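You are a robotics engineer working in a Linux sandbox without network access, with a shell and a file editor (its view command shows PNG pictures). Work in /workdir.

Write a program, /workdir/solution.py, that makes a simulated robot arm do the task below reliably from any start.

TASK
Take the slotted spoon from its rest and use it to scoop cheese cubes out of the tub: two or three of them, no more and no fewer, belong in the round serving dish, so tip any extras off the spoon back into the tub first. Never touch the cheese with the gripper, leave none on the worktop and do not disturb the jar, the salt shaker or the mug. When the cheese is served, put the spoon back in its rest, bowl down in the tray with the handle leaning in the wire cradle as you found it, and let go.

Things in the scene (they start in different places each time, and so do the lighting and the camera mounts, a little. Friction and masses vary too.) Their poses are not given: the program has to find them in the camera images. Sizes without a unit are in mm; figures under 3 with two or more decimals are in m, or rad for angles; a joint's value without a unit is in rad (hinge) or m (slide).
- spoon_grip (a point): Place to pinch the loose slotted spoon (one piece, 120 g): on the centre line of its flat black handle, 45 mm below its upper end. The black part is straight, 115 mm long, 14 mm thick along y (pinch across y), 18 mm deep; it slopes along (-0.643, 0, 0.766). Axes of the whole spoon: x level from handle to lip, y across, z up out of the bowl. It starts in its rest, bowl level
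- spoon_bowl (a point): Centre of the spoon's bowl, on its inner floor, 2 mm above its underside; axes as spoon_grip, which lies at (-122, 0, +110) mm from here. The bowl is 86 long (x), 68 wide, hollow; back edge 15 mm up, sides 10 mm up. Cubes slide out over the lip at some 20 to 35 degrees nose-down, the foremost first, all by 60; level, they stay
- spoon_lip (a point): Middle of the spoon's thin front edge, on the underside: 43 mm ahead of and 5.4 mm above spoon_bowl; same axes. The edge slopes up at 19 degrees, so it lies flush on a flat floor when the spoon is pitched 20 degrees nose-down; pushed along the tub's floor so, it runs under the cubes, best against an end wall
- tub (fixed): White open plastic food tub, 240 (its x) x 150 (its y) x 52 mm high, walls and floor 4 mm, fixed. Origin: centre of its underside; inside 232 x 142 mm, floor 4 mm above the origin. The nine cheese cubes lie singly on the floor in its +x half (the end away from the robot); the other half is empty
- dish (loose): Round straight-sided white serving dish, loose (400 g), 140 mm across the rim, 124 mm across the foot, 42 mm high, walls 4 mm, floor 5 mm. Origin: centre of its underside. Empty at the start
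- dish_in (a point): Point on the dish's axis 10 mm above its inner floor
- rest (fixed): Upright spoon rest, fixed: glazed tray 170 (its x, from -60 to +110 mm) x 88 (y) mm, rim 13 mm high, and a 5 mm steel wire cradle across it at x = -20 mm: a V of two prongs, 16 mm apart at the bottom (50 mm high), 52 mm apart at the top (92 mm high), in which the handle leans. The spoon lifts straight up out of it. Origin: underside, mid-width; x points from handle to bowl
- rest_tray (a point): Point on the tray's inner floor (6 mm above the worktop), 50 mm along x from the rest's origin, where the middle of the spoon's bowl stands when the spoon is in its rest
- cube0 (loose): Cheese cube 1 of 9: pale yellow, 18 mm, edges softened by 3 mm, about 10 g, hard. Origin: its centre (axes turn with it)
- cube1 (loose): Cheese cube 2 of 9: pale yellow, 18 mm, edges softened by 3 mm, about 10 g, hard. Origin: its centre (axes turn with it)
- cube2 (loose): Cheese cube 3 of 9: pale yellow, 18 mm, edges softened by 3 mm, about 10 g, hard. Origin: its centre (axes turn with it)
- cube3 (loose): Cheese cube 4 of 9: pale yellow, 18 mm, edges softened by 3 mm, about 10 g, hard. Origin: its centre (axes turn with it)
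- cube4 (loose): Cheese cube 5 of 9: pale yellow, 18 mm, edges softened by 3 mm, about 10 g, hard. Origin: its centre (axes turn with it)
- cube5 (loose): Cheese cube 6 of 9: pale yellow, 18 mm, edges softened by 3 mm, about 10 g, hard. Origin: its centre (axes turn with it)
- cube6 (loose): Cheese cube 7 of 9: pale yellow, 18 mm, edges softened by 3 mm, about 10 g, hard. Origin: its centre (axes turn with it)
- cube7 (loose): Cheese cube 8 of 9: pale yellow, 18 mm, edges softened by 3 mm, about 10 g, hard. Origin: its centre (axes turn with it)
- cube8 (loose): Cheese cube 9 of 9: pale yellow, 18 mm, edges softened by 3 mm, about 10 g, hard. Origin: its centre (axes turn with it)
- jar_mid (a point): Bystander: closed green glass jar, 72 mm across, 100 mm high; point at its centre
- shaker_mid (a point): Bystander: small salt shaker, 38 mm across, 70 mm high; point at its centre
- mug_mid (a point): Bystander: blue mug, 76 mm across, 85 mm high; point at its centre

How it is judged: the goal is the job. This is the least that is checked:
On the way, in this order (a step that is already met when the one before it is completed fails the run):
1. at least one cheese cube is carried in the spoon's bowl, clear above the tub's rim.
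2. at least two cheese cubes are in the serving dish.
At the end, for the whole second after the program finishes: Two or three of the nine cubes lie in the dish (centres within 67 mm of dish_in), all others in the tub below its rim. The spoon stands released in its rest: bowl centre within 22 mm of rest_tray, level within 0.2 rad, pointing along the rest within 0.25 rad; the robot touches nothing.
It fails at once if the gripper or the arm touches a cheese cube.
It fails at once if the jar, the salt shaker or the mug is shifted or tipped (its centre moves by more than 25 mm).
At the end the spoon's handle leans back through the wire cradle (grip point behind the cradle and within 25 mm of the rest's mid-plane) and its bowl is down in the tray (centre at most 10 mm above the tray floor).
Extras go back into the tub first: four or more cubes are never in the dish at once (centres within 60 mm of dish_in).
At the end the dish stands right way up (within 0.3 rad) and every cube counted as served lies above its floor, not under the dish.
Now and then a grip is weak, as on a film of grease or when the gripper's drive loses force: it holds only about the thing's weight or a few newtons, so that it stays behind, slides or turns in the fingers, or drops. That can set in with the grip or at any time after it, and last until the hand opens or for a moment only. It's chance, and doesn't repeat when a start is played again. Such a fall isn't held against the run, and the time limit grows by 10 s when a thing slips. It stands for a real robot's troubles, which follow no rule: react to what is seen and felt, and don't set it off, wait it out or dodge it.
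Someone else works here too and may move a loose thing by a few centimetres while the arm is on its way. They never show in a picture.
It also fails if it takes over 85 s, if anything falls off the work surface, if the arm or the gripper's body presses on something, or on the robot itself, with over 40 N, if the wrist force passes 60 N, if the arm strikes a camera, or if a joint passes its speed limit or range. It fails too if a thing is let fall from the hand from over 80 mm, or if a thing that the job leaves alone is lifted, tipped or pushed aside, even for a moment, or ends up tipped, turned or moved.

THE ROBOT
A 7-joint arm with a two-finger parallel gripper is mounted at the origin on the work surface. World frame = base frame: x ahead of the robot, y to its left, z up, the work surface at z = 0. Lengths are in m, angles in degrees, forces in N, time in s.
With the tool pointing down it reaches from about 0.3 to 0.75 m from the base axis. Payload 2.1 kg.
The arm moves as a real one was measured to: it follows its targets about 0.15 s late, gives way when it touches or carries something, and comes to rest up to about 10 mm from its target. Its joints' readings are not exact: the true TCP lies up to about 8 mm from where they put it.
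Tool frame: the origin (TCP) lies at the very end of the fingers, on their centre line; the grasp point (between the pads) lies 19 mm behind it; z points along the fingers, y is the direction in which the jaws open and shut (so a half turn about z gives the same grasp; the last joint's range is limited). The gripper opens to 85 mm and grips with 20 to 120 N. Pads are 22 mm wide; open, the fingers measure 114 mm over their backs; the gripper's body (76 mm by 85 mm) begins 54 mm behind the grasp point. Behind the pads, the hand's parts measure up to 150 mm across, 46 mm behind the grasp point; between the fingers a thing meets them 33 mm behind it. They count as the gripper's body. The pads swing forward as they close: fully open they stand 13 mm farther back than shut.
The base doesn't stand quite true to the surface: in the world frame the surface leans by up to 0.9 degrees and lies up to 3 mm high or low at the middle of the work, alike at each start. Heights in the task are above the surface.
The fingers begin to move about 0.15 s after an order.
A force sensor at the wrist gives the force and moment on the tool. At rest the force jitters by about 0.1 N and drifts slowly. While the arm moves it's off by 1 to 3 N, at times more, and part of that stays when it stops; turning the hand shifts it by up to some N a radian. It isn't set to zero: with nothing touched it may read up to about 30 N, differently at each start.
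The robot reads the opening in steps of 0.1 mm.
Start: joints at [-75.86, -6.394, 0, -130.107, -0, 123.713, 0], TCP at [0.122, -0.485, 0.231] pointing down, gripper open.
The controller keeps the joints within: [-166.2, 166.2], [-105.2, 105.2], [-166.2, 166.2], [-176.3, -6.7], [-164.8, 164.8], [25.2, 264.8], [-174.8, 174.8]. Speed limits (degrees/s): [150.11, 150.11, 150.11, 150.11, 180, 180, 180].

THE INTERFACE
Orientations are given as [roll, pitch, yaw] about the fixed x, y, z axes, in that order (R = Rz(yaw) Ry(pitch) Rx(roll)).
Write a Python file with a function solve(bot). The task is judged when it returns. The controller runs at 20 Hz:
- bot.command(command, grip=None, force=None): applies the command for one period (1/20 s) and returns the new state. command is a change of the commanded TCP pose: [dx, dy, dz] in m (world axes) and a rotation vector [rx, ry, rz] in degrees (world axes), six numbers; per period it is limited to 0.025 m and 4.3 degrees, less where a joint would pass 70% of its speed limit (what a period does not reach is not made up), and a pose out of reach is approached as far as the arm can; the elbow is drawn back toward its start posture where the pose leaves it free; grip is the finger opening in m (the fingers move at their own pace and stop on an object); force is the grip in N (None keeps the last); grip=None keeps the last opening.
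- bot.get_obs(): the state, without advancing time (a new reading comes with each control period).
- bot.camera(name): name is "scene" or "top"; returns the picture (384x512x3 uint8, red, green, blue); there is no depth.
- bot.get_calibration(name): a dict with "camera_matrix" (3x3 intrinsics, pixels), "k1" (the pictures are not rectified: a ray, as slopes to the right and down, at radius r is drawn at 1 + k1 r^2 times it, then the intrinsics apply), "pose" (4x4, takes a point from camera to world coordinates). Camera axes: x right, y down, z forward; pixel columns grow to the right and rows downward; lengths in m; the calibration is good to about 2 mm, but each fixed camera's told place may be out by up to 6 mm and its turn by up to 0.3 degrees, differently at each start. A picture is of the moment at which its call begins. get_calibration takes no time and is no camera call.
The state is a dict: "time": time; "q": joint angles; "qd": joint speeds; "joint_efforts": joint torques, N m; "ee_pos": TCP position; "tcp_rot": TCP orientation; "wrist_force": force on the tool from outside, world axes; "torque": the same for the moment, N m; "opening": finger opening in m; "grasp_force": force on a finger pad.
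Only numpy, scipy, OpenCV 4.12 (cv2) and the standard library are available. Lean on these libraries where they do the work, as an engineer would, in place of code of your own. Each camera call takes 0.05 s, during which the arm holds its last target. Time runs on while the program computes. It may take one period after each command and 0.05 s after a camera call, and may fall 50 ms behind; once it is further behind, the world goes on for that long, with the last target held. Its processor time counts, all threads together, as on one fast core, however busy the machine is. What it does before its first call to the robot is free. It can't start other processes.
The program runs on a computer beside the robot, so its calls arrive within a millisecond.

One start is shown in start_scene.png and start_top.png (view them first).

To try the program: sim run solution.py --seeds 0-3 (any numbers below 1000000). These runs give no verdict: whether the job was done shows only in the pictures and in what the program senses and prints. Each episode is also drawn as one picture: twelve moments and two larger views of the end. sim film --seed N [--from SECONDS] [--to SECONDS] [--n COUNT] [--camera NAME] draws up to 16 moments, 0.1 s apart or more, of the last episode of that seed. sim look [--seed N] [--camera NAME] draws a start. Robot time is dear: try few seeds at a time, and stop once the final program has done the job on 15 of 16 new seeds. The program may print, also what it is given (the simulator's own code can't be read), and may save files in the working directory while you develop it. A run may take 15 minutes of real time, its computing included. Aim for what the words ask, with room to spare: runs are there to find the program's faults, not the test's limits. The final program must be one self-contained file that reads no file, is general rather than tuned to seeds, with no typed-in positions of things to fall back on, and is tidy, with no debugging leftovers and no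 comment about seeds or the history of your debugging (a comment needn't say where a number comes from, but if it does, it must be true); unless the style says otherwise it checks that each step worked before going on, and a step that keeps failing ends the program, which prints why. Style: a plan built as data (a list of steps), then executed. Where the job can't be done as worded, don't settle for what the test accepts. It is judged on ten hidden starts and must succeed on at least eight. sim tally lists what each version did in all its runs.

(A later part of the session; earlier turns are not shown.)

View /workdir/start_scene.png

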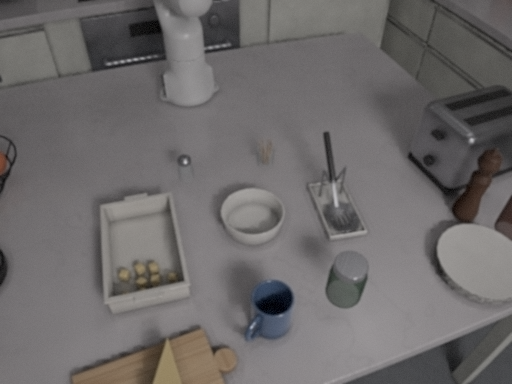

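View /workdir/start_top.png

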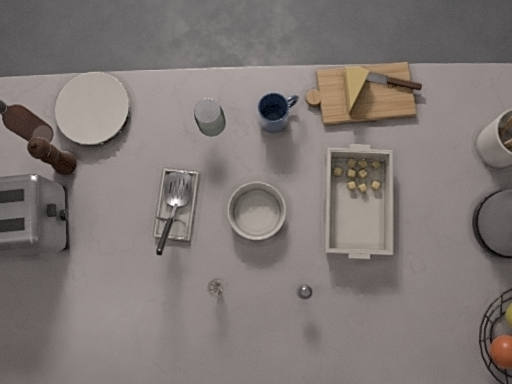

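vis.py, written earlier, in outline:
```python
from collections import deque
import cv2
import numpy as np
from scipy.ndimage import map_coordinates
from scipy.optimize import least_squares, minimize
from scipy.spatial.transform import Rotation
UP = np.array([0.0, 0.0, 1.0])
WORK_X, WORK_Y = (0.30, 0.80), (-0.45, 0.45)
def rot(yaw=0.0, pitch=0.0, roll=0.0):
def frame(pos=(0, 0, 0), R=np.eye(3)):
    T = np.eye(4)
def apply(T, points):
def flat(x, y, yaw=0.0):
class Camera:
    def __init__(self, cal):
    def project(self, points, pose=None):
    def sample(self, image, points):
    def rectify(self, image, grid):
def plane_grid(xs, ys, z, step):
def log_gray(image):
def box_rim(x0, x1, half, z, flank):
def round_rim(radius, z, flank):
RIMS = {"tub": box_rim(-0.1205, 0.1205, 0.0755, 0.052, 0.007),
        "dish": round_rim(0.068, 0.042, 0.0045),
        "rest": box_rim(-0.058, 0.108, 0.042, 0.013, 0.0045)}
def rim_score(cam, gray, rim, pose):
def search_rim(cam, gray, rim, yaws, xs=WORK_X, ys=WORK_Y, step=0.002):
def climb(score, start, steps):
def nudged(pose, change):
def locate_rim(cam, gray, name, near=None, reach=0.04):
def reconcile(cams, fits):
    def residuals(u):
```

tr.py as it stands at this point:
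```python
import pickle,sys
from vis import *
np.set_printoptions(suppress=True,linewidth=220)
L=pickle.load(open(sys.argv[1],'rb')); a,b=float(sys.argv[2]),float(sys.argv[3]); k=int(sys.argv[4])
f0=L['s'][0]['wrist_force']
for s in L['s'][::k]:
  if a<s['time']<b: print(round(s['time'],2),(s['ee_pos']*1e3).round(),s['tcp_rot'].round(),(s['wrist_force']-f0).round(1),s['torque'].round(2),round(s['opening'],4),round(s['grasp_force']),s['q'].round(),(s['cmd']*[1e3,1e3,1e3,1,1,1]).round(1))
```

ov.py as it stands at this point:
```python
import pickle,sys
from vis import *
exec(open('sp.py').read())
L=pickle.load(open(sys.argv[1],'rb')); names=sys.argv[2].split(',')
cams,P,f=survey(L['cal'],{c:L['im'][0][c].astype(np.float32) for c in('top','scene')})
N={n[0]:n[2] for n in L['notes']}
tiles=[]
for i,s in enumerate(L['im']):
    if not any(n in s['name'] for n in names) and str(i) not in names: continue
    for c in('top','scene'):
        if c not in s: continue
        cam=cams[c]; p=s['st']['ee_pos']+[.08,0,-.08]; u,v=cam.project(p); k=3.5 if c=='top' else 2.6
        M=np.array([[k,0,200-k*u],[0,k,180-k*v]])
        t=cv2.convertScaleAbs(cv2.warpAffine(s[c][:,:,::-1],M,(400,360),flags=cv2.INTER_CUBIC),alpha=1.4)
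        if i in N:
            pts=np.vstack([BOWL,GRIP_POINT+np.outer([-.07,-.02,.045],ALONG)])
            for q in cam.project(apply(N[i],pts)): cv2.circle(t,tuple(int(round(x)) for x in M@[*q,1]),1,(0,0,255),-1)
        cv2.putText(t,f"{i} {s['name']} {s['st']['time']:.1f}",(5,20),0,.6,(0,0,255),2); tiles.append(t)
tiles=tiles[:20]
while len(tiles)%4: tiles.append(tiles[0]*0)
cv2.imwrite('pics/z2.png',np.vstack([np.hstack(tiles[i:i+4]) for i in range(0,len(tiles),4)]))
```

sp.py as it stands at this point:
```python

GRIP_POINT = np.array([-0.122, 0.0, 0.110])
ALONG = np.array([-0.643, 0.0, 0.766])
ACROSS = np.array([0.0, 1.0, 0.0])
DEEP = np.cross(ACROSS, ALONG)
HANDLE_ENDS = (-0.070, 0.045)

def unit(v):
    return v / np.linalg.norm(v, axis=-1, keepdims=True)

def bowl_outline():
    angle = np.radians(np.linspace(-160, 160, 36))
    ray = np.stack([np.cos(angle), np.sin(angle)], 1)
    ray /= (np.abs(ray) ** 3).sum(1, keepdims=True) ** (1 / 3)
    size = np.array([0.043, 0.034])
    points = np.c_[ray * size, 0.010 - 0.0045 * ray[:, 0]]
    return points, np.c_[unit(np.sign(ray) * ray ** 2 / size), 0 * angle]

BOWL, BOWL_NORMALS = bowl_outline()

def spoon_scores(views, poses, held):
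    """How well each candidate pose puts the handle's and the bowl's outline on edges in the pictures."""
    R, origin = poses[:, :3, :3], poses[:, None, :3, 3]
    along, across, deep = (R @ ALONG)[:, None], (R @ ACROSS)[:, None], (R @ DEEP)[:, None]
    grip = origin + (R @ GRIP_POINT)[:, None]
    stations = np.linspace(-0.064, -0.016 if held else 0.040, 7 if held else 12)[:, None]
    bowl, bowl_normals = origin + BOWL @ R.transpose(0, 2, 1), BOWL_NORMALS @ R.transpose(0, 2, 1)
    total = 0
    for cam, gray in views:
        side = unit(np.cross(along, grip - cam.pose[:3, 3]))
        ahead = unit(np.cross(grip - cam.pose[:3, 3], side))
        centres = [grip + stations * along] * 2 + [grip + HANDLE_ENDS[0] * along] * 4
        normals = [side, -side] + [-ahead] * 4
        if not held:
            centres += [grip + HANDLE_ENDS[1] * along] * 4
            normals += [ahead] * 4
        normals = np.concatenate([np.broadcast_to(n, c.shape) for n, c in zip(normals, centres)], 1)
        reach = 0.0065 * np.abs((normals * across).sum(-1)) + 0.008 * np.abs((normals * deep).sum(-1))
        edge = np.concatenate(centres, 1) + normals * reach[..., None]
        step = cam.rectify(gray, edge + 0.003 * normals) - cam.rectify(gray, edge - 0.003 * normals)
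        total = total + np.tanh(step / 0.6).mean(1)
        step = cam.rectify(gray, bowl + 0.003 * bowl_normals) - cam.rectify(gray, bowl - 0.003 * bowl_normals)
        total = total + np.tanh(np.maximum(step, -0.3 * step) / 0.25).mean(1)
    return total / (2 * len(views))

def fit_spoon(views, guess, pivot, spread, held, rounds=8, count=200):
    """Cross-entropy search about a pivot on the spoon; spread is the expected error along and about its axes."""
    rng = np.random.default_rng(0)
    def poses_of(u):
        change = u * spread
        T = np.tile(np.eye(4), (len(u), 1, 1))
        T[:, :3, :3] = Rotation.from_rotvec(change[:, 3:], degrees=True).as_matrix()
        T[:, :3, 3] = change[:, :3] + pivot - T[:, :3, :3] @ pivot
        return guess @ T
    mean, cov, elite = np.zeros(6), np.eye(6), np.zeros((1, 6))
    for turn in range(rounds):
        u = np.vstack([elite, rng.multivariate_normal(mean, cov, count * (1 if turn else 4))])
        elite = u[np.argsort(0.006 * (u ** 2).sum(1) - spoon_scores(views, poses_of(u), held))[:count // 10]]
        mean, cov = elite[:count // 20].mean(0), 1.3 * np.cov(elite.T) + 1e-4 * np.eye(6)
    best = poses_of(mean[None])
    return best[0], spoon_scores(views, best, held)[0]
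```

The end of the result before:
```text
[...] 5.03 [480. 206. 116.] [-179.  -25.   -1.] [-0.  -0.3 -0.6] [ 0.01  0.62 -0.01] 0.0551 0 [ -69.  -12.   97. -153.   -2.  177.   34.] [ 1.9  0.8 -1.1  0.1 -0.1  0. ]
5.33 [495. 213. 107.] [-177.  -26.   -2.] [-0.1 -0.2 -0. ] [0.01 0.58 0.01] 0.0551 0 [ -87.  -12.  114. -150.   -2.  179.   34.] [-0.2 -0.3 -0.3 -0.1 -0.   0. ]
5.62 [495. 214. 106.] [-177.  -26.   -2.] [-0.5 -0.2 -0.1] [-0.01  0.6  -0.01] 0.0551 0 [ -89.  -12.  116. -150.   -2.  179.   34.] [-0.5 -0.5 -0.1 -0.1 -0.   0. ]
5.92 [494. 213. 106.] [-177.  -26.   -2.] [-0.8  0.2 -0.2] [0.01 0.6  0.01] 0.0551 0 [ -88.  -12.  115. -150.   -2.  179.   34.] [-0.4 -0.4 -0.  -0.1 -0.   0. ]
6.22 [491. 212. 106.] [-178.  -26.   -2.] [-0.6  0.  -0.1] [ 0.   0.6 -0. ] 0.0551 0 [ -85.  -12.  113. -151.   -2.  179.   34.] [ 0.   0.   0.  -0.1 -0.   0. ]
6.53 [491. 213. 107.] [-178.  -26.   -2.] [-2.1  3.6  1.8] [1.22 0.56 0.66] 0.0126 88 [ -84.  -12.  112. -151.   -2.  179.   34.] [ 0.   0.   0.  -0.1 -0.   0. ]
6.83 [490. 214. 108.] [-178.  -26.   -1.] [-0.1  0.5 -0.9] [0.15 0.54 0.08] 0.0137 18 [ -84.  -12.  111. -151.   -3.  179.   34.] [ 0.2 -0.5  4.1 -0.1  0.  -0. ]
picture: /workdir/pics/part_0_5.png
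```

```bash
cd /workdir; python3 - <<'E'
import pickle
from vis import *
np.set_printoptions(suppress=True,linewidth=220)
L=pickle.load(open('data/e1.pkl','rb'))
S=L['s']
for i,s in enumerate(S):
  if 39.5<s['time']<42.3 and i%2==0: print(round(s['time'],2),(S[i-3]['cmd'][:3,3]*1e3).round(),((s['ee_pos']-S[i-3]['cmd'][:3,3])*1e3).round(),s['tcp_rot'].round(),s['qd'].round(),s['joint_efforts'].round())
L=pickle.load(open('data/r67473_0.pkl','rb'))
for s in L['s']:
  if 24.9<s['time']<26.3: print(round(s['time'],2),s['qd'].round(),s['joint_efforts'].round())
E
python3 tr.py data/r67473_0.pkl 21.5 24.8 3
```

```text
39.67 [616.  -0. 242.] [ 1. -4. -3.] [180.  26.  -9.] [-0.  0.  0.  1.  0. -1.  0.] [ -0. -50.   2.  24.   2.   0.  -0.]
39.77 [616.  -0. 242.] [ 1. -4. -3.] [180.  26.  -9.] [-0.  0.  0. -0. -0. -0.  0.] [  0. -51.   3.  24.   2.   0.  -0.]
39.88 [615.   2. 242.] [ 2. -4. -3.] [180.  26.  -9.] [-0. -0.  3. -0.  0. -0. -0.] [  1. -53.   3.  23.   2.   1.  -0.]
39.98 [613.   7. 242.] [ 3. -5. -3.] [-180.   26.   -9.] [  0.  -6.   6. -12.   0.   9.   0.] [  3. -56.   3.  23.   2.   2.   0.]
40.08 [610.  14. 242.] [ 7. -5. -5.] [-179.   25.   -8.] [  3. -18.   6. -31.   1.  26.   1.] [  4. -57.   4.  23.   2.   2.   0.]
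40.17 [606.  25. 242.] [11. -4. -4.] [-179.   24.   -7.] [  7. -30.   5. -46.   0.  36.   6.] [  4. -56.   4.  23.   2.   2.   0.]
40.27 [601.  37. 242.] [12. -3. -2.] [-179.   22.   -7.] [ 11. -39.  -0. -58.  -5.  39.  18.] [  5. -53.   6.  23.   3.   3.  -0.]
40.38 [595.  52. 242.] [11. -9.  1.] [180.  19.  -8.] [ 11. -43.   0. -66.  -5.  47.  16.] [  8. -50.   9.  23.   4.   3.  -1.]
40.48 [589.  67. 242.] [ 10. -13.   3.] [180.  16.  -9.] [ 11. -46.   8. -65.  -2.  57.   5.] [  9. -45.   9.  21.   3.   2.  -0.]
40.58 [582.  84. 241.] [11. -3.  4.] [-179.   13.   -7.] [ 16. -42.  13. -67.   0.  61.  13.] [  3. -44.   3.  22.   2.   3.   0.]
40.67 [575. 102. 241.] [8. 7. 1.] [-179.   10.   -6.] [ 17. -38.   9. -64.   0.  60.  18.] [ -0. -43.   1.  23.   1.   3.   0.]
40.77 [568. 120. 241.] [ 6. 11. -2.] [-178.    6.   -6.] [ 14. -36.   6. -60.   0.  58.  18.] [  0. -41.   1.  24.  -0.   3.   0.]
40.88 [560. 137. 241.] [ 4. 10. -3.] [-178.    3.   -5.] [ 13. -34.   7. -54.  -7.  55.  21.] [  2. -39.   2.  24.  -0.   3.   0.]
40.98 [553. 155. 241.] [ 2.  8. -4.] [-178.   -1.   -5.] [ 14. -30.   8. -48. -13.  52.  26.] [  2. -36.   3.  23.  -0.   4.   0.]
41.08 [547. 172. 241.] [ 1.  7. -5.] [-178.   -4.   -5.] [ 15. -25.   9. -42. -19.  48.  32.] [  1. -34.   2.  23.  -0.   4.   0.]
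41.17 [540. 188. 240.] [-1.  7. -6.] [-178.   -8.   -5.] [ 13. -20.   9. -36. -23.  43.  35.] [  1. -33.   1.  24.  -0.   4.   0.]
41.27 [534. 202. 240.] [-2.  6. -6.] [-179.  -11.   -5.] [ 11. -15.   8. -29. -26.  37.  36.] [  1. -32.   0.  24.  -0.   4.   0.]
41.38 [529. 214. 240.] [-2.  5. -7.] [-179.  -14.   -4.] [  8. -11.   7. -23. -27.  30.  35.] [  1. -31.   0.  24.  -0.   4.   0.]
41.48 [525. 225. 240.] [-2.  3. -7.] [-179.  -16.   -4.] [  6.  -8.   6. -17. -26.  23.  31.] [  1. -30.   0.  24.  -0.   4.   0.]
41.58 [522. 233. 240.] [-2.  2. -8.] [-179.  -18.   -4.] [  4.  -5.   3. -11. -21.  16.  25.] [  0. -30.  -0.  24.  -0.   4.   0.]
41.67 [520. 238. 240.] [-2.  1. -7.] [-179.  -19.   -4.] [  3.  -3.   1.  -6. -13.   9.  15.] [  0. -30.  -0.  24.   0.   4.   0.]
41.77 [519. 239. 240.] [-2. -0. -7.] [-179.  -20.   -4.] [ 0. -1. -0. -2. -5.  3.  5.] [  1. -30.  -1.  23.  -0.   4.   0.]
41.88 [519. 239. 240.] [-2. -0. -7.] [-179.  -20.   -4.] [-0. -0.  0.  0. -1.  1.  1.] [  1. -30.  -1.  23.  -0.   4.   0.]
41.98 [519. 239. 240.] [-1. -0. -7.] [-179.  -20.   -4.] [-0.  0. -1. -0. -1.  0.  1.] [  1. -30.  -1.  23.  -0.   4.   0.]
42.08 [519. 239. 240.] [-1. -1. -7.] [-179.  -20.   -4.] [ 1. -0. -1. -0. -2.  0.  2.] [  2. -30.  -1.  23.  -0.   4.   0.]
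42.17 [519. 238. 241.] [-0. -1. -7.] [-180.  -20.   -4.] [ 2. -1. -2. -0. -3. -0.  3.] [  2. -30.  -1.  23.  -0.   4.   0.]
42.27 [519. 238. 242.] [ 0. -0. -7.] [-180.  -20.   -5.] [ 2. -1. -2.  0. -2. -0.  3.] [  2. -30.  -1.  23.  -0.   4.   0.]
24.91 [ 0. -1.  0. -1. -0.  0. -0.] [  1. -55.   4.  22.   2.   1.  -0.]
24.96 [ 0. -4.  0. -7. -0.  0. -0.] [  2. -57.   4.  23.   2.   1.  -0.]
25.01 [  0. -11.   0. -17.  -0.   6.  -0.] [  2. -59.   4.  23.   2.   2.  -0.]
25.06 [  0. -20.   1. -30.   0.  19.  -0.] [  3. -60.   5.  23.   2.   2.  -0.]
25.11 [  1. -30.   2. -44.  -0.  30.   0.] [  4. -60.   5.  24.   2.   2.  -0.]
25.16 [  2. -40.   2. -57.  -0.  39.  -0.] [  4. -61.   5.  24.   2.   2.  -0.]
25.21 [  4. -50.   1. -62.   0.  51.   0.] [  4. -67.   5.  29.   1.   3.   0.]
25.26 [  6. -60.   1. -61.   0.  60.  -0.] [  3. -68.   5.  31.   1.   3.   0.]
25.31 [  7. -70.   1. -58.  -1.  65.   0.] [  3. -65.   4.  30.   1.   3.   0.]
25.36 [  8. -79.   1. -57.  -5.  67.   5.] [  3. -60.   4.  29.   0.   3.   0.]
25.41 [  9. -85.   2. -58.  -9.  68.   9.] [  2. -54.   4.  26.   0.   3.   0.]
25.46 [  9. -88.   3. -61. -12.  68.  12.] [  2. -46.   3.  23.   0.   3.   0.]
25.51 [  9. -88.   4. -67. -14.  68.  15.] [  2. -37.   3.  20.   0.   3.   0.]
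25.56 [  9. -83.   5. -75. -16.  68.  18.] [  2. -29.   2.  17.  -0.   3.   0.]
25.61 [  9. -74.   5. -84. -17.  68.  20.] [  1. -22.   2.  15.  -0.   3.   0.]
25.66 [  9. -62.   6. -95. -18.  69.  22.] [  1. -17.   1.  13.  -0.   3.   0.]
25.71 [   8.  -47.    6. -107.  -18.   70.   24.] [  0. -13.   0.  12.  -0.   2.   0.]
25.76 [   7.  -28.    6. -118.  -19.   71.   25.] [ -0. -12.  -0.  12.  -0.   2.   0.]
25.81 [   6.   -9.    6. -127.  -20.   73.   25.] [ -0. -15.  -1.  13.  -0.   2.   0.]
25.86 [   4.    7.    5. -135.  -21.   73.   25.] [ -0. -20.  -1.  15.  -0.   2.   0.]
25.91 [   3.   18.    3. -141.  -20.   68.   24.] [ -0. -26.  -0.  18.  -0.   2.   0.]
25.96 [   3.   19.    2. -139.  -18.   73.   18.] [ -1. -30.  -1.  18.  -0.   1.   1.]
26.01 [   1.   12.   -0. -116.  -20.   73.   21.] [ -0. -42.  -1.  33.   0.   3.   0.]
26.06 [  0.  -5.  -0. -74. -13.  51.  18.] [  0. -46.  -1.  38.   0.   5.   0.]
26.11 [  0. -24.  -1. -30.  -2.  20.   6.] [ -0. -45.  -1.  37.   0.   5.   0.]
26.16 [ -0. -39.  -3.   2.  -1.   1.  -0.] [ -0. -42.  -1.  34.   0.   5.  -0.]
26.21 [ -0. -51.  -5.  21.  -0.  -6.   0.] [ -0. -36.  -1.  29.   0.   3.  -0.]
26.26 [ -0. -56.  -7.  32.   0. -20.  -4.] [ -0. -30.  -1.  25.   1.   2.  -0.]
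21.71 [454. 230. 209.] [179. -20.  -0.] [-1.4 -0.8 -1.9] [-0.62  0.72 -0.  ] 0.0128 97 [  13.  -13.   17. -147.  -14.  150.   41.] [ 0.2 -0.3 -1.2  0.   1.   0. ]
21.86 [453. 225. 208.] [179. -19.  -1.] [-0.9 -0.5 -2.2] [-0.58  0.71  0.  ] 0.0128 97 [  14.  -13.   16. -147.  -14.  149.   41.] [ 1.2  0.1 -2.3  0.1  1.7  0.1]
22.01 [452. 218. 209.] [178. -16.  -1.] [-2.  -1.6 -1.3] [-0.67  0.66 -0.01] 0.0128 97 [  15.  -13.   14. -145.  -11.  146.   39.] [ 2.1  1.2 -3.1  0.2  1.8  0.2]
22.16 [456. 218. 206.] [179. -12.  -1.] [-0.9 -1.2 -0.9] [-0.68  0.45  0.05] 0.0128 97 [  16.  -10.   12. -141.   -8.  141.   34.] [ 1.6  1.6 -2.7  0.1  1.1  0.2]
22.31 [464. 223. 194.] [179.  -8.  -0.] [-0.3 -1.  -1.8] [-0.63  0.26  0.12] 0.0128 97 [  17.   -5.   11. -137.   -5.  138.   31.] [ 1.   1.  -0.7  0.1  0.6  0.1]
22.46 [469. 230. 184.] [180.  -5.   0.] [-0.5 -0.7 -2.4] [-0.58  0.22  0.16] 0.0128 97 [  17.   -2.   10. -133.   -3.  136.   29.] [1.4 0.  1.5 0.  0.7 0. ]
22.61 [472. 233. 185.] [180.  -3.   0.] [-1.1 -0.7 -2.1] [-0.57  0.17  0.17] 0.0128 97 [  18.   -0.    9. -131.   -2.  133.   28.] [ 2.2 -0.6  2.5  0.   0.9 -0. ]
22.76 [478. 230. 196.] [180.  -1.   0.] [-0.2 -1.1 -1.1] [-0.62  0.06  0.19] 0.0128 97 [  18.    1.    8. -127.   -1.  128.   26.] [ 2.9 -0.4  1.8  0.   1.2 -0. ]
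22.91 [485. 227. 205.] [180.   2.   0.] [-1.5 -0.8 -0.9] [-0.63 -0.01  0.21] 0.0128 97 [  18.    3.    7. -123.    0.  123.   25.] [ 3.4  0.1  0.8 -0.   1.3 -0. ]
23.06 [493. 227. 208.] [180.   6.  -0.] [-0.3 -0.9 -1.6] [-0.6  -0.15  0.25] 0.0128 97 [  18.    6.    6. -117.    1.  118.   23.] [ 3.4  0.3  0.3 -0.   1.3  0. ]
23.21 [504. 228. 207.] [180.  10.  -0.] [-1.1 -0.6 -0.8] [-0.56 -0.3   0.29] 0.0128 97 [  18.   11.    6. -111.    2.  113.   22.] [2.7 0.1 0.5 0.  1.  0. ]
23.36 [514. 230. 206.] [179.  13.  -0.] [ 0.3 -1.5 -1. ] [-0.66 -0.55  0.32] 0.0128 100 [  18.   15.    5. -105.    3.  108.   21.] [ 1.3 -0.1  0.7  0.   0.5  0. ]
23.51 [521. 231. 206.] [179.  15.   0.] [ 0.1 -0.5 -1.2] [-0.52 -0.55  0.34] 0.0128 101 [  18.   18.    5. -100.    4.  104.   21.] [ 0.3 -0.3  1.   0.   0.1 -0. ]
23.66 [523. 231. 208.] [179.  17.   0.] [-0.7 -0.7 -2.3] [-0.49 -0.55  0.35] 0.0128 101 [ 18.  20.   4. -98.   4. 101.  20.] [ 2.6 -0.4  1.9  0.   0.8 -0. ]
23.81 [526. 230. 216.] [179.  18.   0.] [-0.8 -1.  -2.2] [-0.48 -0.52  0.37] 0.0128 101 [ 17.  21.   4. -95.   4.  98.  20.] [ 4.2 -0.3  1.6  0.   1.2 -0. ]
23.96 [535. 227. 224.] [179.  20.  -0.] [-1.6 -1.5 -0.1] [-0.52 -0.61  0.38] 0.0128 101 [ 17.  24.   4. -89.   5.  93.  19.] [4.6 0.1 0.7 0.  1.3 0. ]
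24.11 [548. 226. 226.] [180.  24.  -0.] [ 0.3 -2.3 -0.4] [-0.49 -0.75  0.41] 0.0128 101 [ 16.  30.   4. -80.   6.  87.  19.] [3.  0.4 0.1 0.  0.9 0. ]
24.26 [560. 228. 223.] [180.  27.  -0.] [ 0.8 -0.8 -1. ] [-0.44 -0.93  0.43] 0.0128 101 [ 16.  37.   4. -70.   6.  80.  19.] [ 0.2  0.2  0.1 -0.   0.1  0.1]
24.41 [566. 230. 219.] [180.  29.  -0.] [ 0.9 -0.8 -1.8] [-0.4  -0.99  0.44] 0.0128 101 [ 16.  41.   4. -62.   6.  76.  19.] [-0.2 -0.1  0.9 -0.  -0.1  0. ]
24.56 [568. 230. 222.] [180.  30.   0.] [ 0.7 -1.  -1.9] [-0.42 -0.99  0.45] 0.0128 101 [ 16.  43.   4. -60.   6.  74.  19.] [-0.6 -0.2  0.9  0.  -0.2 -0. ]
24.71 [569. 231. 227.] [180.  30.   0.] [ 0.7 -0.8 -0.7] [-0.4  -0.98  0.43] 0.0128 101 [ 16.  43.   4. -59.   6.  73.  19.] [-0.7 -0.3  0.1 -0.  -0.2 -0. ]
```

```bash
cd /workdir; python3 ov.py data/r81875_1.pkl hover,overtub,count; python3 tr.py data/r81875_1.pkl 6.2 7.6 1
```

View /workdir/pics/z2.png

```text
6.22 [491. 212. 106.] [-178.  -26.   -2.] [-0.6  0.  -0.1] [ 0.   0.6 -0. ] 0.0551 0 [ -85.  -12.  113. -151.   -2.  179.   34.] [ 0.   0.   0.  -0.1 -0.   0. ]
6.28 [491. 212. 106.] [-178.  -26.   -2.] [-0.4  0.1 -0.3] [ 0.01  0.6  -0.  ] 0.0491 0 [ -85.  -12.  113. -151.   -2.  179.   34.] [ 0.   0.   0.  -0.1 -0.   0. ]
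6.33 [491. 212. 106.] [-178.  -26.   -2.] [-0.5  0.1 -0.1] [ 0.    0.59 -0.01] 0.0418 0 [ -85.  -12.  112. -151.   -2.  179.   34.] [ 0.   0.   0.  -0.1 -0.   0. ]
6.38 [491. 212. 106.] [-178.  -26.   -2.] [-0.4  0.1 -0.3] [-0.01  0.59 -0.  ] 0.0343 0 [ -85.  -12.  112. -151.   -2.  179.   34.] [ 0.   0.   0.  -0.1 -0.   0. ]
6.42 [491. 213. 107.] [-178.  -26.   -2.] [-0.3 -0.  -0.2] [0.01 0.6  0.01] 0.0267 0 [ -85.  -12.  112. -151.   -2.  179.   34.] [ 0.   0.   0.  -0.1 -0.   0. ]
6.47 [491. 213. 107.] [-178.  -26.   -2.] [-0.4 -0.1 -0.1] [ 0.01  0.6  -0.  ] 0.0193 0 [ -85.  -12.  112. -151.   -2.  179.   34.] [ 0.   0.   0.  -0.1 -0.   0. ]
6.53 [491. 213. 107.] [-178.  -26.   -2.] [-2.1  3.6  1.8] [1.22 0.56 0.66] 0.0126 88 [ -84.  -12.  112. -151.   -2.  179.   34.] [ 0.   0.   0.  -0.1 -0.   0. ]
6.58 [490. 214. 107.] [-178.  -26.   -2.] [ 0.  -0.   0.2] [-0.14  0.33 -0.1 ] 0.0125 97 [ -84.  -12.  112. -151.   -2.  179.   34.] [ 0.   0.   0.  -0.1  0.  -0. ]
6.62 [490. 214. 107.] [-178.  -26.   -2.] [-0.   0.4 -0.4] [0.04 0.61 0.01] 0.0125 97 [ -84.  -12.  112. -151.   -2.  179.   34.] [ 0.   0.   0.  -0.1  0.  -0. ]
6.67 [490. 214. 107.] [-178.  -26.   -2.] [-0.2  0.6 -0.6] [0.17 0.7  0.11] 0.0125 97 [ -84.  -12.  112. -151.   -2.  179.   34.] [ 0.   0.   0.  -0.1  0.  -0. ]
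6.72 [490. 214. 107.] [-178.  -26.   -2.] [ 0.5  1.  -0.1] [0.18 0.51 0.1 ] 0.0125 97 [ -84.  -12.  112. -151.   -2.  179.   34.] [ 0.2 -0.4  0.7 -0.1  0.  -0. ]
6.78 [490. 214. 107.] [-178.  -26.   -1.] [-0.1  0.6 -0.4] [0.13 0.61 0.08] 0.0129 74 [ -84.  -12.  111. -151.   -2.  179.   34.] [ 0.2 -0.5  2.5 -0.1  0.  -0. ]
6.83 [490. 214. 108.] [-178.  -26.   -1.] [-0.1  0.5 -0.9] [0.15 0.54 0.08] 0.0137 18 [ -84.  -12.  111. -151.   -3.  179.   34.] [ 0.2 -0.5  4.1 -0.1  0.  -0. ]
6.88 [491. 214. 109.] [-178.  -26.   -1.] [-1.   0.6 -1.2] [0.2  0.71 0.11] 0.0138 14 [ -83.  -12.  111. -151.   -3.  179.   34.] [ 0.2 -0.5  5.4 -0.1  0.  -0. ]
6.92 [492. 213. 111.] [-178.  -26.   -1.] [-0.5  0.7 -1.1] [0.16 0.7  0.09] 0.0138 13 [ -82.  -12.  109. -151.   -3.  179.   34.] [ 0.1 -0.4  6.5 -0.1  0.  -0. ]
6.97 [494. 212. 115.] [-178.  -27.   -1.] [-0.4  1.1 -1.3] [0.22 0.7  0.14] 0.0138 13 [ -80.  -12.  107. -151.   -3.  179.   34.] [-0.1 -0.4  7.5 -0.   0.1 -0. ]
7.03 [495. 211. 119.] [-178.  -27.   -1.] [-1.5  0.8 -1.8] [0.39 1.34 0.22] 0.0125 97 [ -77.  -12.  104. -151.   -3.  179.   34.] [-0.3 -0.2  8.3 -0.   0.1 -0.1]
7.08 [495. 210. 124.] [-179.  -27.   -1.] [-0.7  0.  -1.9] [0.07 0.96 0.03] 0.0125 97 [ -74.  -12.  101. -151.   -4.  178.   34.] [-0.4 -0.1  9.   0.   0.1 -0.1]
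7.12 [496. 209. 130.] [-179.  -27.   -1.] [ 0.  -0.  -2.8] [-0.02  0.9  -0.02] 0.0125 97 [ -69.  -12.   96. -151.   -4.  177.   34.] [-0.5  0.1  9.5  0.   0.2 -0.1]
7.17 [497. 208. 137.] [-179.  -27.   -1.] [-1.  -0.5 -1.9] [-0.01  0.87 -0.02] 0.0125 97 [ -65.  -12.   91. -151.   -4.  176.   34.] [-0.6  0.3  9.7  0.1  0.2 -0. ]
7.22 [498. 207. 144.] [-179.  -27.   -1.] [ 0.1 -0.  -1.8] [-0.    0.86 -0.02] 0.0125 97 [ -60.  -12.   86. -151.   -4.  174.   34.] [-0.8  0.4  9.7  0.1  0.2 -0. ]
7.28 [499. 207. 151.] [-179.  -27.   -1.] [-0.5 -0.  -1.7] [ 0.    0.83 -0.02] 0.0125 97 [ -55.  -12.   81. -150.   -3.  173.   33.] [-0.9  0.5  9.5  0.1  0.2 -0. ]
7.33 [499. 207. 159.] [-179.  -27.   -1.] [-0.7 -0.7 -1.2] [-0.    0.85 -0.02] 0.0125 97 [ -50.  -12.   76. -150.   -2.  171.   32.] [-1.   0.5  9.   0.1  0.2 -0. ]
7.38 [498. 208. 166.] [-179.  -27.   -1.] [-0.5 -0.2 -1.3] [-0.    0.85 -0.  ] 0.0125 97 [ -45.  -12.   72. -150.   -1.  170.   30.] [-1.   0.5  8.4  0.1  0.2 -0. ]
7.42 [498. 209. 174.] [-179.  -26.   -1.] [-0.2  0.3 -1.7] [-0.01  0.85 -0.01] 0.0125 97 [ -40.  -13.   67. -149.    1.  168.   29.] [-0.9  0.4  7.5  0.1  0.1 -0. ]
7.47 [498. 210. 181.] [-178.  -26.   -1.] [ 0.4  0.2 -1. ] [-0.01  0.84 -0.  ] 0.0125 97 [ -36.  -13.   63. -149.    3.  166.   27.] [-0.9  0.3  6.2  0.   0.  -0. ]
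7.53 [497. 211. 190.] [-178.  -26.   -1.] [ 0.7 -0.3 -1.7] [-0.01  0.81 -0.  ] 0.0125 97 [ -33.  -14.   60. -148.    4.  165.   26.] [-0.8  0.1  4.7  0.  -0.  -0. ]
7.58 [496. 212. 197.] [-178.  -26.   -1.] [-0.  -0.  -1.1] [ 0.01  0.78 -0.  ] 0.0125 97 [ -30.  -15.   57. -148.    5.  163.   25.] [-0.7 -0.1  2.7  0.  -0.  -0. ]
```

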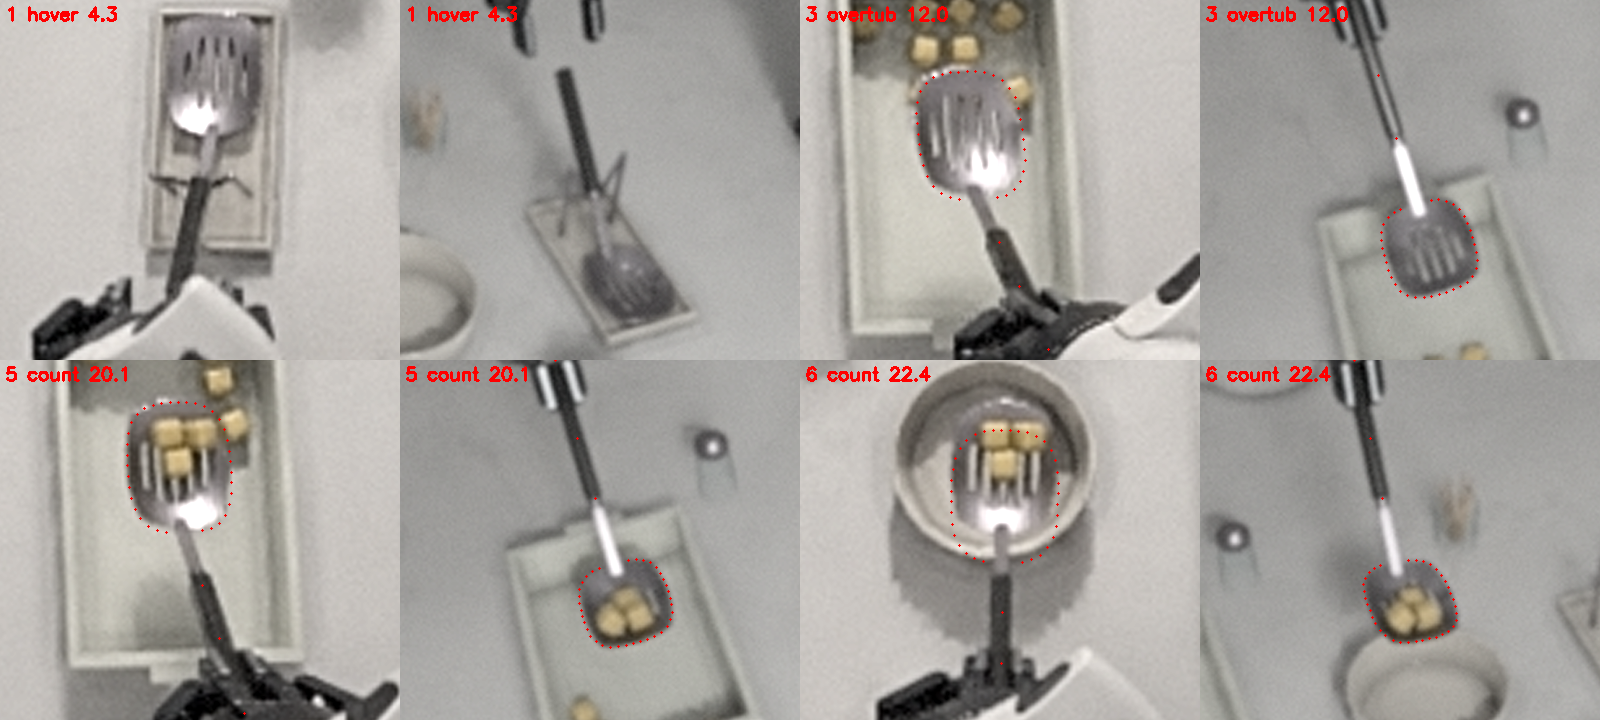

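```bash
cd /workdir; python3 - <<'E'
s=open('sp.py').read()
s=s.replace("        total = total + np.tanh(step / 0.6).mean(1)\n","        step = np.tanh(step / 0.6)\n        total = total + 0.6 * step[:, :2 * len(stations)].mean(1) + 0.4 * step[:, 2 * len(stations):].mean(1)\n")
s=s.replace("* along] * 4","* along]").replace("[-ahead] * 4","[-ahead]").replace("[ahead] * 4","[ahead]")
s=s.replace("total = total + np.tanh(np.maximum(step, -0.3 * step) / 0.25).mean(1)","step = np.tanh(step / 0.2)\n        total = total + np.maximum(step, -0.4 * step).mean(1)")
open('sp.py','w').write(s)
E
cat > t6.py <<'E'
from vis import *
exec(open('sp.py').read())
import pickle,sys,time
np.set_printoptions(suppress=True,linewidth=200,precision=1)
def show(T): return np.r_[T[:3,3]*1e3,Rotation.from_matrix(T[:3,:3]).as_euler('xyz',degrees=True)]
PINCH = GRIP_POINT + 0.021 * ALONG
H=frame(PINCH, rot(0, -20, 180)) @ frame((0, 0, 0.019))
for fn in sys.argv[1:]:
    L=pickle.load(open(fn,'rb')); F=lambda s,c:s[c].astype(np.float32)
    cams,P,f=survey(L['cal'],{c:F(L['im'][0],c) for c in('top','scene')}); print(fn)
    R=flat(*P['rest'])
    for i in (0,-1):
      V=[(cams[c],log_gray(F(L['im'][i],c))) for c in cams]
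      T,sc=fit_spoon(V,R@frame((.058,0,.008),rot(0,-4)),np.array([-.06,0,.05]),np.array([.01,.005,.004,3,3,3]),False,count=400); print('  seat',show(np.linalg.inv(R)@T),round(sc,2))
    for i,tag,T in L['notes']:
        s=L['im'][i]; S=frame(s['st']['ee_pos'],rot(*s['st']['tcp_rot'][::-1]))@np.linalg.inv(H)
        V=[(cams[c],log_gray(F(s,c))) for c in cams]; t=time.time()
        T,sc=fit_spoon(V,S,PINCH,np.array([.006,.005,.006,.7,2,.7]),True,count=300)
        T2,sc2=fit_spoon(V,S,PINCH,np.array([.008,.005,.008,.7,20,.7]),True,count=500)
        print('  ',tag,show(np.linalg.inv(S)@T),round(sc,2),show(np.linalg.inv(S)@T2),round(sc2,2),round(time.time()-t,2))
E
python3 t6.py data/r*.pkl
```

```text
data/r57459_0.pkl
  seat [63.   6.   6.   1.8 -6.3 -0.1] 0.76
  seat [62.7  5.1  6.1  1.5 -6.3 -0.3] 0.7
   lifted [-10.2   1.4  -4.3   0.2   0.5   0. ] 0.75 [-10.1   1.2  -4.1   0.2   0.4  -0. ] 0.75 0.13
   count [-4.7  7.6 -4.8  0.3 -1.4  0.3] 0.74 [-4.2  7.7 -4.3  0.3 -2.1  0.3] 0.75 0.13
   count [-4.6  6.4 -5.7 -0.  -1.2 -0. ] 0.65 [-4.4  6.5 -5.4 -0.  -1.6 -0. ] 0.66 0.13
   count [-4.7  7.3 -5.6  0.1 -1.1  0. ] 0.64 [-2.8  7.6 -2.9  0.2 -3.1  0.2] 0.66 0.13
   count [-5.7  8.2 -6.1  0.3 -1.1  0.4] 0.74 [-5.5  8.2 -6.   0.2 -1.5  0.4] 0.74 0.13
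   overrest [-9.9  2.9 -5.6 -0.1 -0.2 -0.3] 0.62 [-9.9  2.9 -5.6 -0.2 -0.5 -0.4] 0.63 0.13
data/r58491_0.pkl
  seat [59.3 -2.2  8.1  0.3 -5.3 -1.4] 0.68
  seat [76.7 -3.   8.6  0.7 -7.9 -2.2] 0.7
   lifted [-0.9  0.8 -4.1  0.2  0.5  0.3] 0.76 [-0.9  0.8 -4.3  0.2  0.6  0.3] 0.76 0.13
   overtub [ 3.5 -0.8 -0.   0.2 -2.2  0.2] 0.64 [ 3.9 -0.9  0.7  0.3 -2.7  0.1] 0.64 0.13
   count [ 0.2 -2.9 -3.7  0.1  0.6  0.2] 0.75 [ 0.2 -2.9 -3.8  0.1  0.8  0.2] 0.75 0.12
   count [ 0.9 -3.8 -2.5 -0.   0.6 -0.2] 0.72 [ 0.9 -3.7 -2.7 -0.   0.9 -0.1] 0.72 0.13
   count [-2.3  3.3 -7.1  0.   0.7  0.2] 0.73 [-2.3  3.3 -7.2  0.   0.8  0.2] 0.73 0.12
   overrest [15.2  2.  19.2  0.3 -5.8  0.3] 0.67 [ 20.8   1.6  25.8   0.2 -10.7   0.1] 0.76 0.13
data/r67473_0.pkl
  seat [59.2  2.1  5.7 -2.3 -4.8  2.1] 0.72
  seat [62.5  0.1  9.3 -1.5 -5.7 -1. ] 0.19
   lifted [ 3.7  3.2  1.4  0.3 -1.4  0.4] 0.79 [ 4.2  3.2  2.2  0.3 -2.2  0.4] 0.8 0.12
   overtub [ 5.5  3.4  0.7  0.4 -1.1  0.6] 0.75 [ 7.3  3.2  3.2  0.4 -2.9  0.4] 0.75 0.12
   count [ 5.3 -0.7  3.4  0.2 -1.9  0.1] 0.8 [ 6.  -0.6  4.8  0.1 -2.8  0.2] 0.81 0.12
   count [ 6.2 -0.8  3.5  0.2 -2.   0. ] 0.62 [ 6.5 -0.9  4.3  0.1 -2.7 -0.1] 0.62 0.12
   overrest [-13.4  -7.2  10.9  -0.4   1.   -0.3] 0.39 [ 47.4   1.  132.5  -0.1 -44.4   0.2] 0.77 0.12
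data/r68852_0.pkl
  seat [59.3 -1.1  4.5 -0.3 -4.3 -0.2] 0.77
  seat [72.7  4.6  9.5  2.4 -3.7 -0.8] 0.33
   lifted [-1.7  1.3  1.7  0.1 -1.2  0.3] 0.76 [-1.3  1.5  2.1  0.  -1.6  0.3] 0.77 0.12
data/r68852_1.pkl
  seat [59.3 -1.1  4.5 -0.3 -4.3 -0.2] 0.77
  seat [75.5 -0.8  8.1 -0.6 -7.6  0.1] 0.7
   lifted [-2.6  1.5  0.9  0.1 -0.5  0.3] 0.76 [-1.   1.5  2.4  0.1 -1.9  0.3] 0.76 0.13
   overtub [-0.3  0.6  3.3  0.1 -2.4 -0.1] 0.66 [ 0.3  0.5  3.7  0.  -3.2 -0.1] 0.67 0.12
   count [-1.1 -1.1  2.8  0.1 -0.8 -0. ] 0.77 [-0.9 -1.1  3.   0.1 -1.  -0. ] 0.77 0.12
   count [-3.   5.1 -2.3  0.2 -0.6  0.3] 0.75 [-2.4  5.  -1.4  0.2 -1.5  0.3] 0.75 0.12
   overrest [13.9  3.1 19.2  0.4 -4.2  0.2] 0.64 [ 21.2   3.3  33.3   0.2 -13.    0.3] 0.79 0.12
data/r75108_0.pkl
  seat [60.1 -3.6  4.7  2.1 -4.2 -3.1] 0.66
  seat [56.4 -3.6  2.6  1.7 -2.3 -3. ] 0.63
   lifted [-10.8  -0.7  -9.    0.1   1.9   0.1] 0.75 [-10.9  -0.7  -9.1   0.1   1.9   0.1] 0.75 0.13
   count [-2.9 -0.7 -0.6  0.2 -1.6  0. ] 0.76 [-2.6 -0.7 -0.1  0.1 -2.3 -0. ] 0.77 0.13
   count [-2.5 -0.5 -0.9  0.1 -1.6 -0.1] 0.72 [-0.2  0.1  2.4  0.2 -3.8  0.1] 0.74 0.14
   count [ 7.3 -0.9 11.   0.  -4.5 -0. ] 0.6 [10.2 -0.6 14.7 -0.  -7.9 -0. ] 0.62 0.12
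   count [ 4.  -0.2  3.7  0.2 -1.2  0.2] 0.52 [ 12.5  -0.5  18.3   0.1 -10.    0.1] 0.57 0.12
   overrest [11.1  0.  16.   0.2 -7.   0.5] 0.67 [12.2 -0.  17.3  0.2 -9.5  0.3] 0.7 0.13
data/r81875_0.pkl
  seat [53.7  2.   7.1  1.7 -3.8 -0. ] 0.62
  seat [ 74.1  -0.   16.2   1.  -11.2   0.8] 0.58
   lifted [-1.4 -3.7 -1.  -0.2 -1.1 -0.3] 0.64 [-1.2 -3.6 -0.9 -0.3 -1.4 -0.2] 0.64 0.12
   count [11.5  0.7  6.6 -0.2 -3.   0.2] 0.64 [ 20.6   1.4  21.9   0.1 -12.2   0. ] 0.76 0.12
   count [11.2  1.5  4.4 -0.2 -2.7  0.1] 0.61 [ 22.8   2.5  22.6   0.1 -13.6   0.5] 0.75 0.13
   count [11.8  1.6 13.9 -0.1 -4.8 -0.1] 0.64 [ 22.1   2.5  20.4   0.2 -13.5   0.5] 0.73 0.13
   count [12.   1.1  4.6 -0.2 -3.7 -0.1] 0.63 [ 21.1   1.8  20.8   0.1 -13.    0.2] 0.76 0.13
   overrest [ 9.5  0.3 13.7  0.5 -6.4  1. ] 0.5 [ 13.   -0.2  20.    0.3 -12.4   0.5] 0.59 0.13
data/r81875_1.pkl
  seat [53.7  2.   7.1  1.7 -3.8 -0. ] 0.62
  seat [77.  -6.  17.9 -1.1 -9.4 -1.3] 0.62
   lifted [-9.4 -4.3 -9.7 -0.2  2.4  0. ] 0.6 [-9.6 -4.2 -9.9 -0.2  2.7  0.1] 0.61 0.13
   overtub [-10.4   2.3 -21.1   0.5   1.9   0.3] 0.69 [-11.4   2.1 -22.1   0.4   2.3   0.3] 0.69 0.13
   count [-11.9   1.8 -17.9   0.2   2.2   0.3] 0.77 [-12.1   1.7 -18.4   0.2   2.4   0.3] 0.76 0.13
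   count [-12.4  -1.  -15.3   0.    3.3  -0. ] 0.66 [-13.   -1.  -15.9  -0.1   4.4   0.1] 0.67 0.13
   overrest [-11.4  -4.  -12.4  -0.    2.5  -0.1] 0.62 [-11.4  -4.  -12.5   0.    2.8   0. ] 0.62 0.13
```

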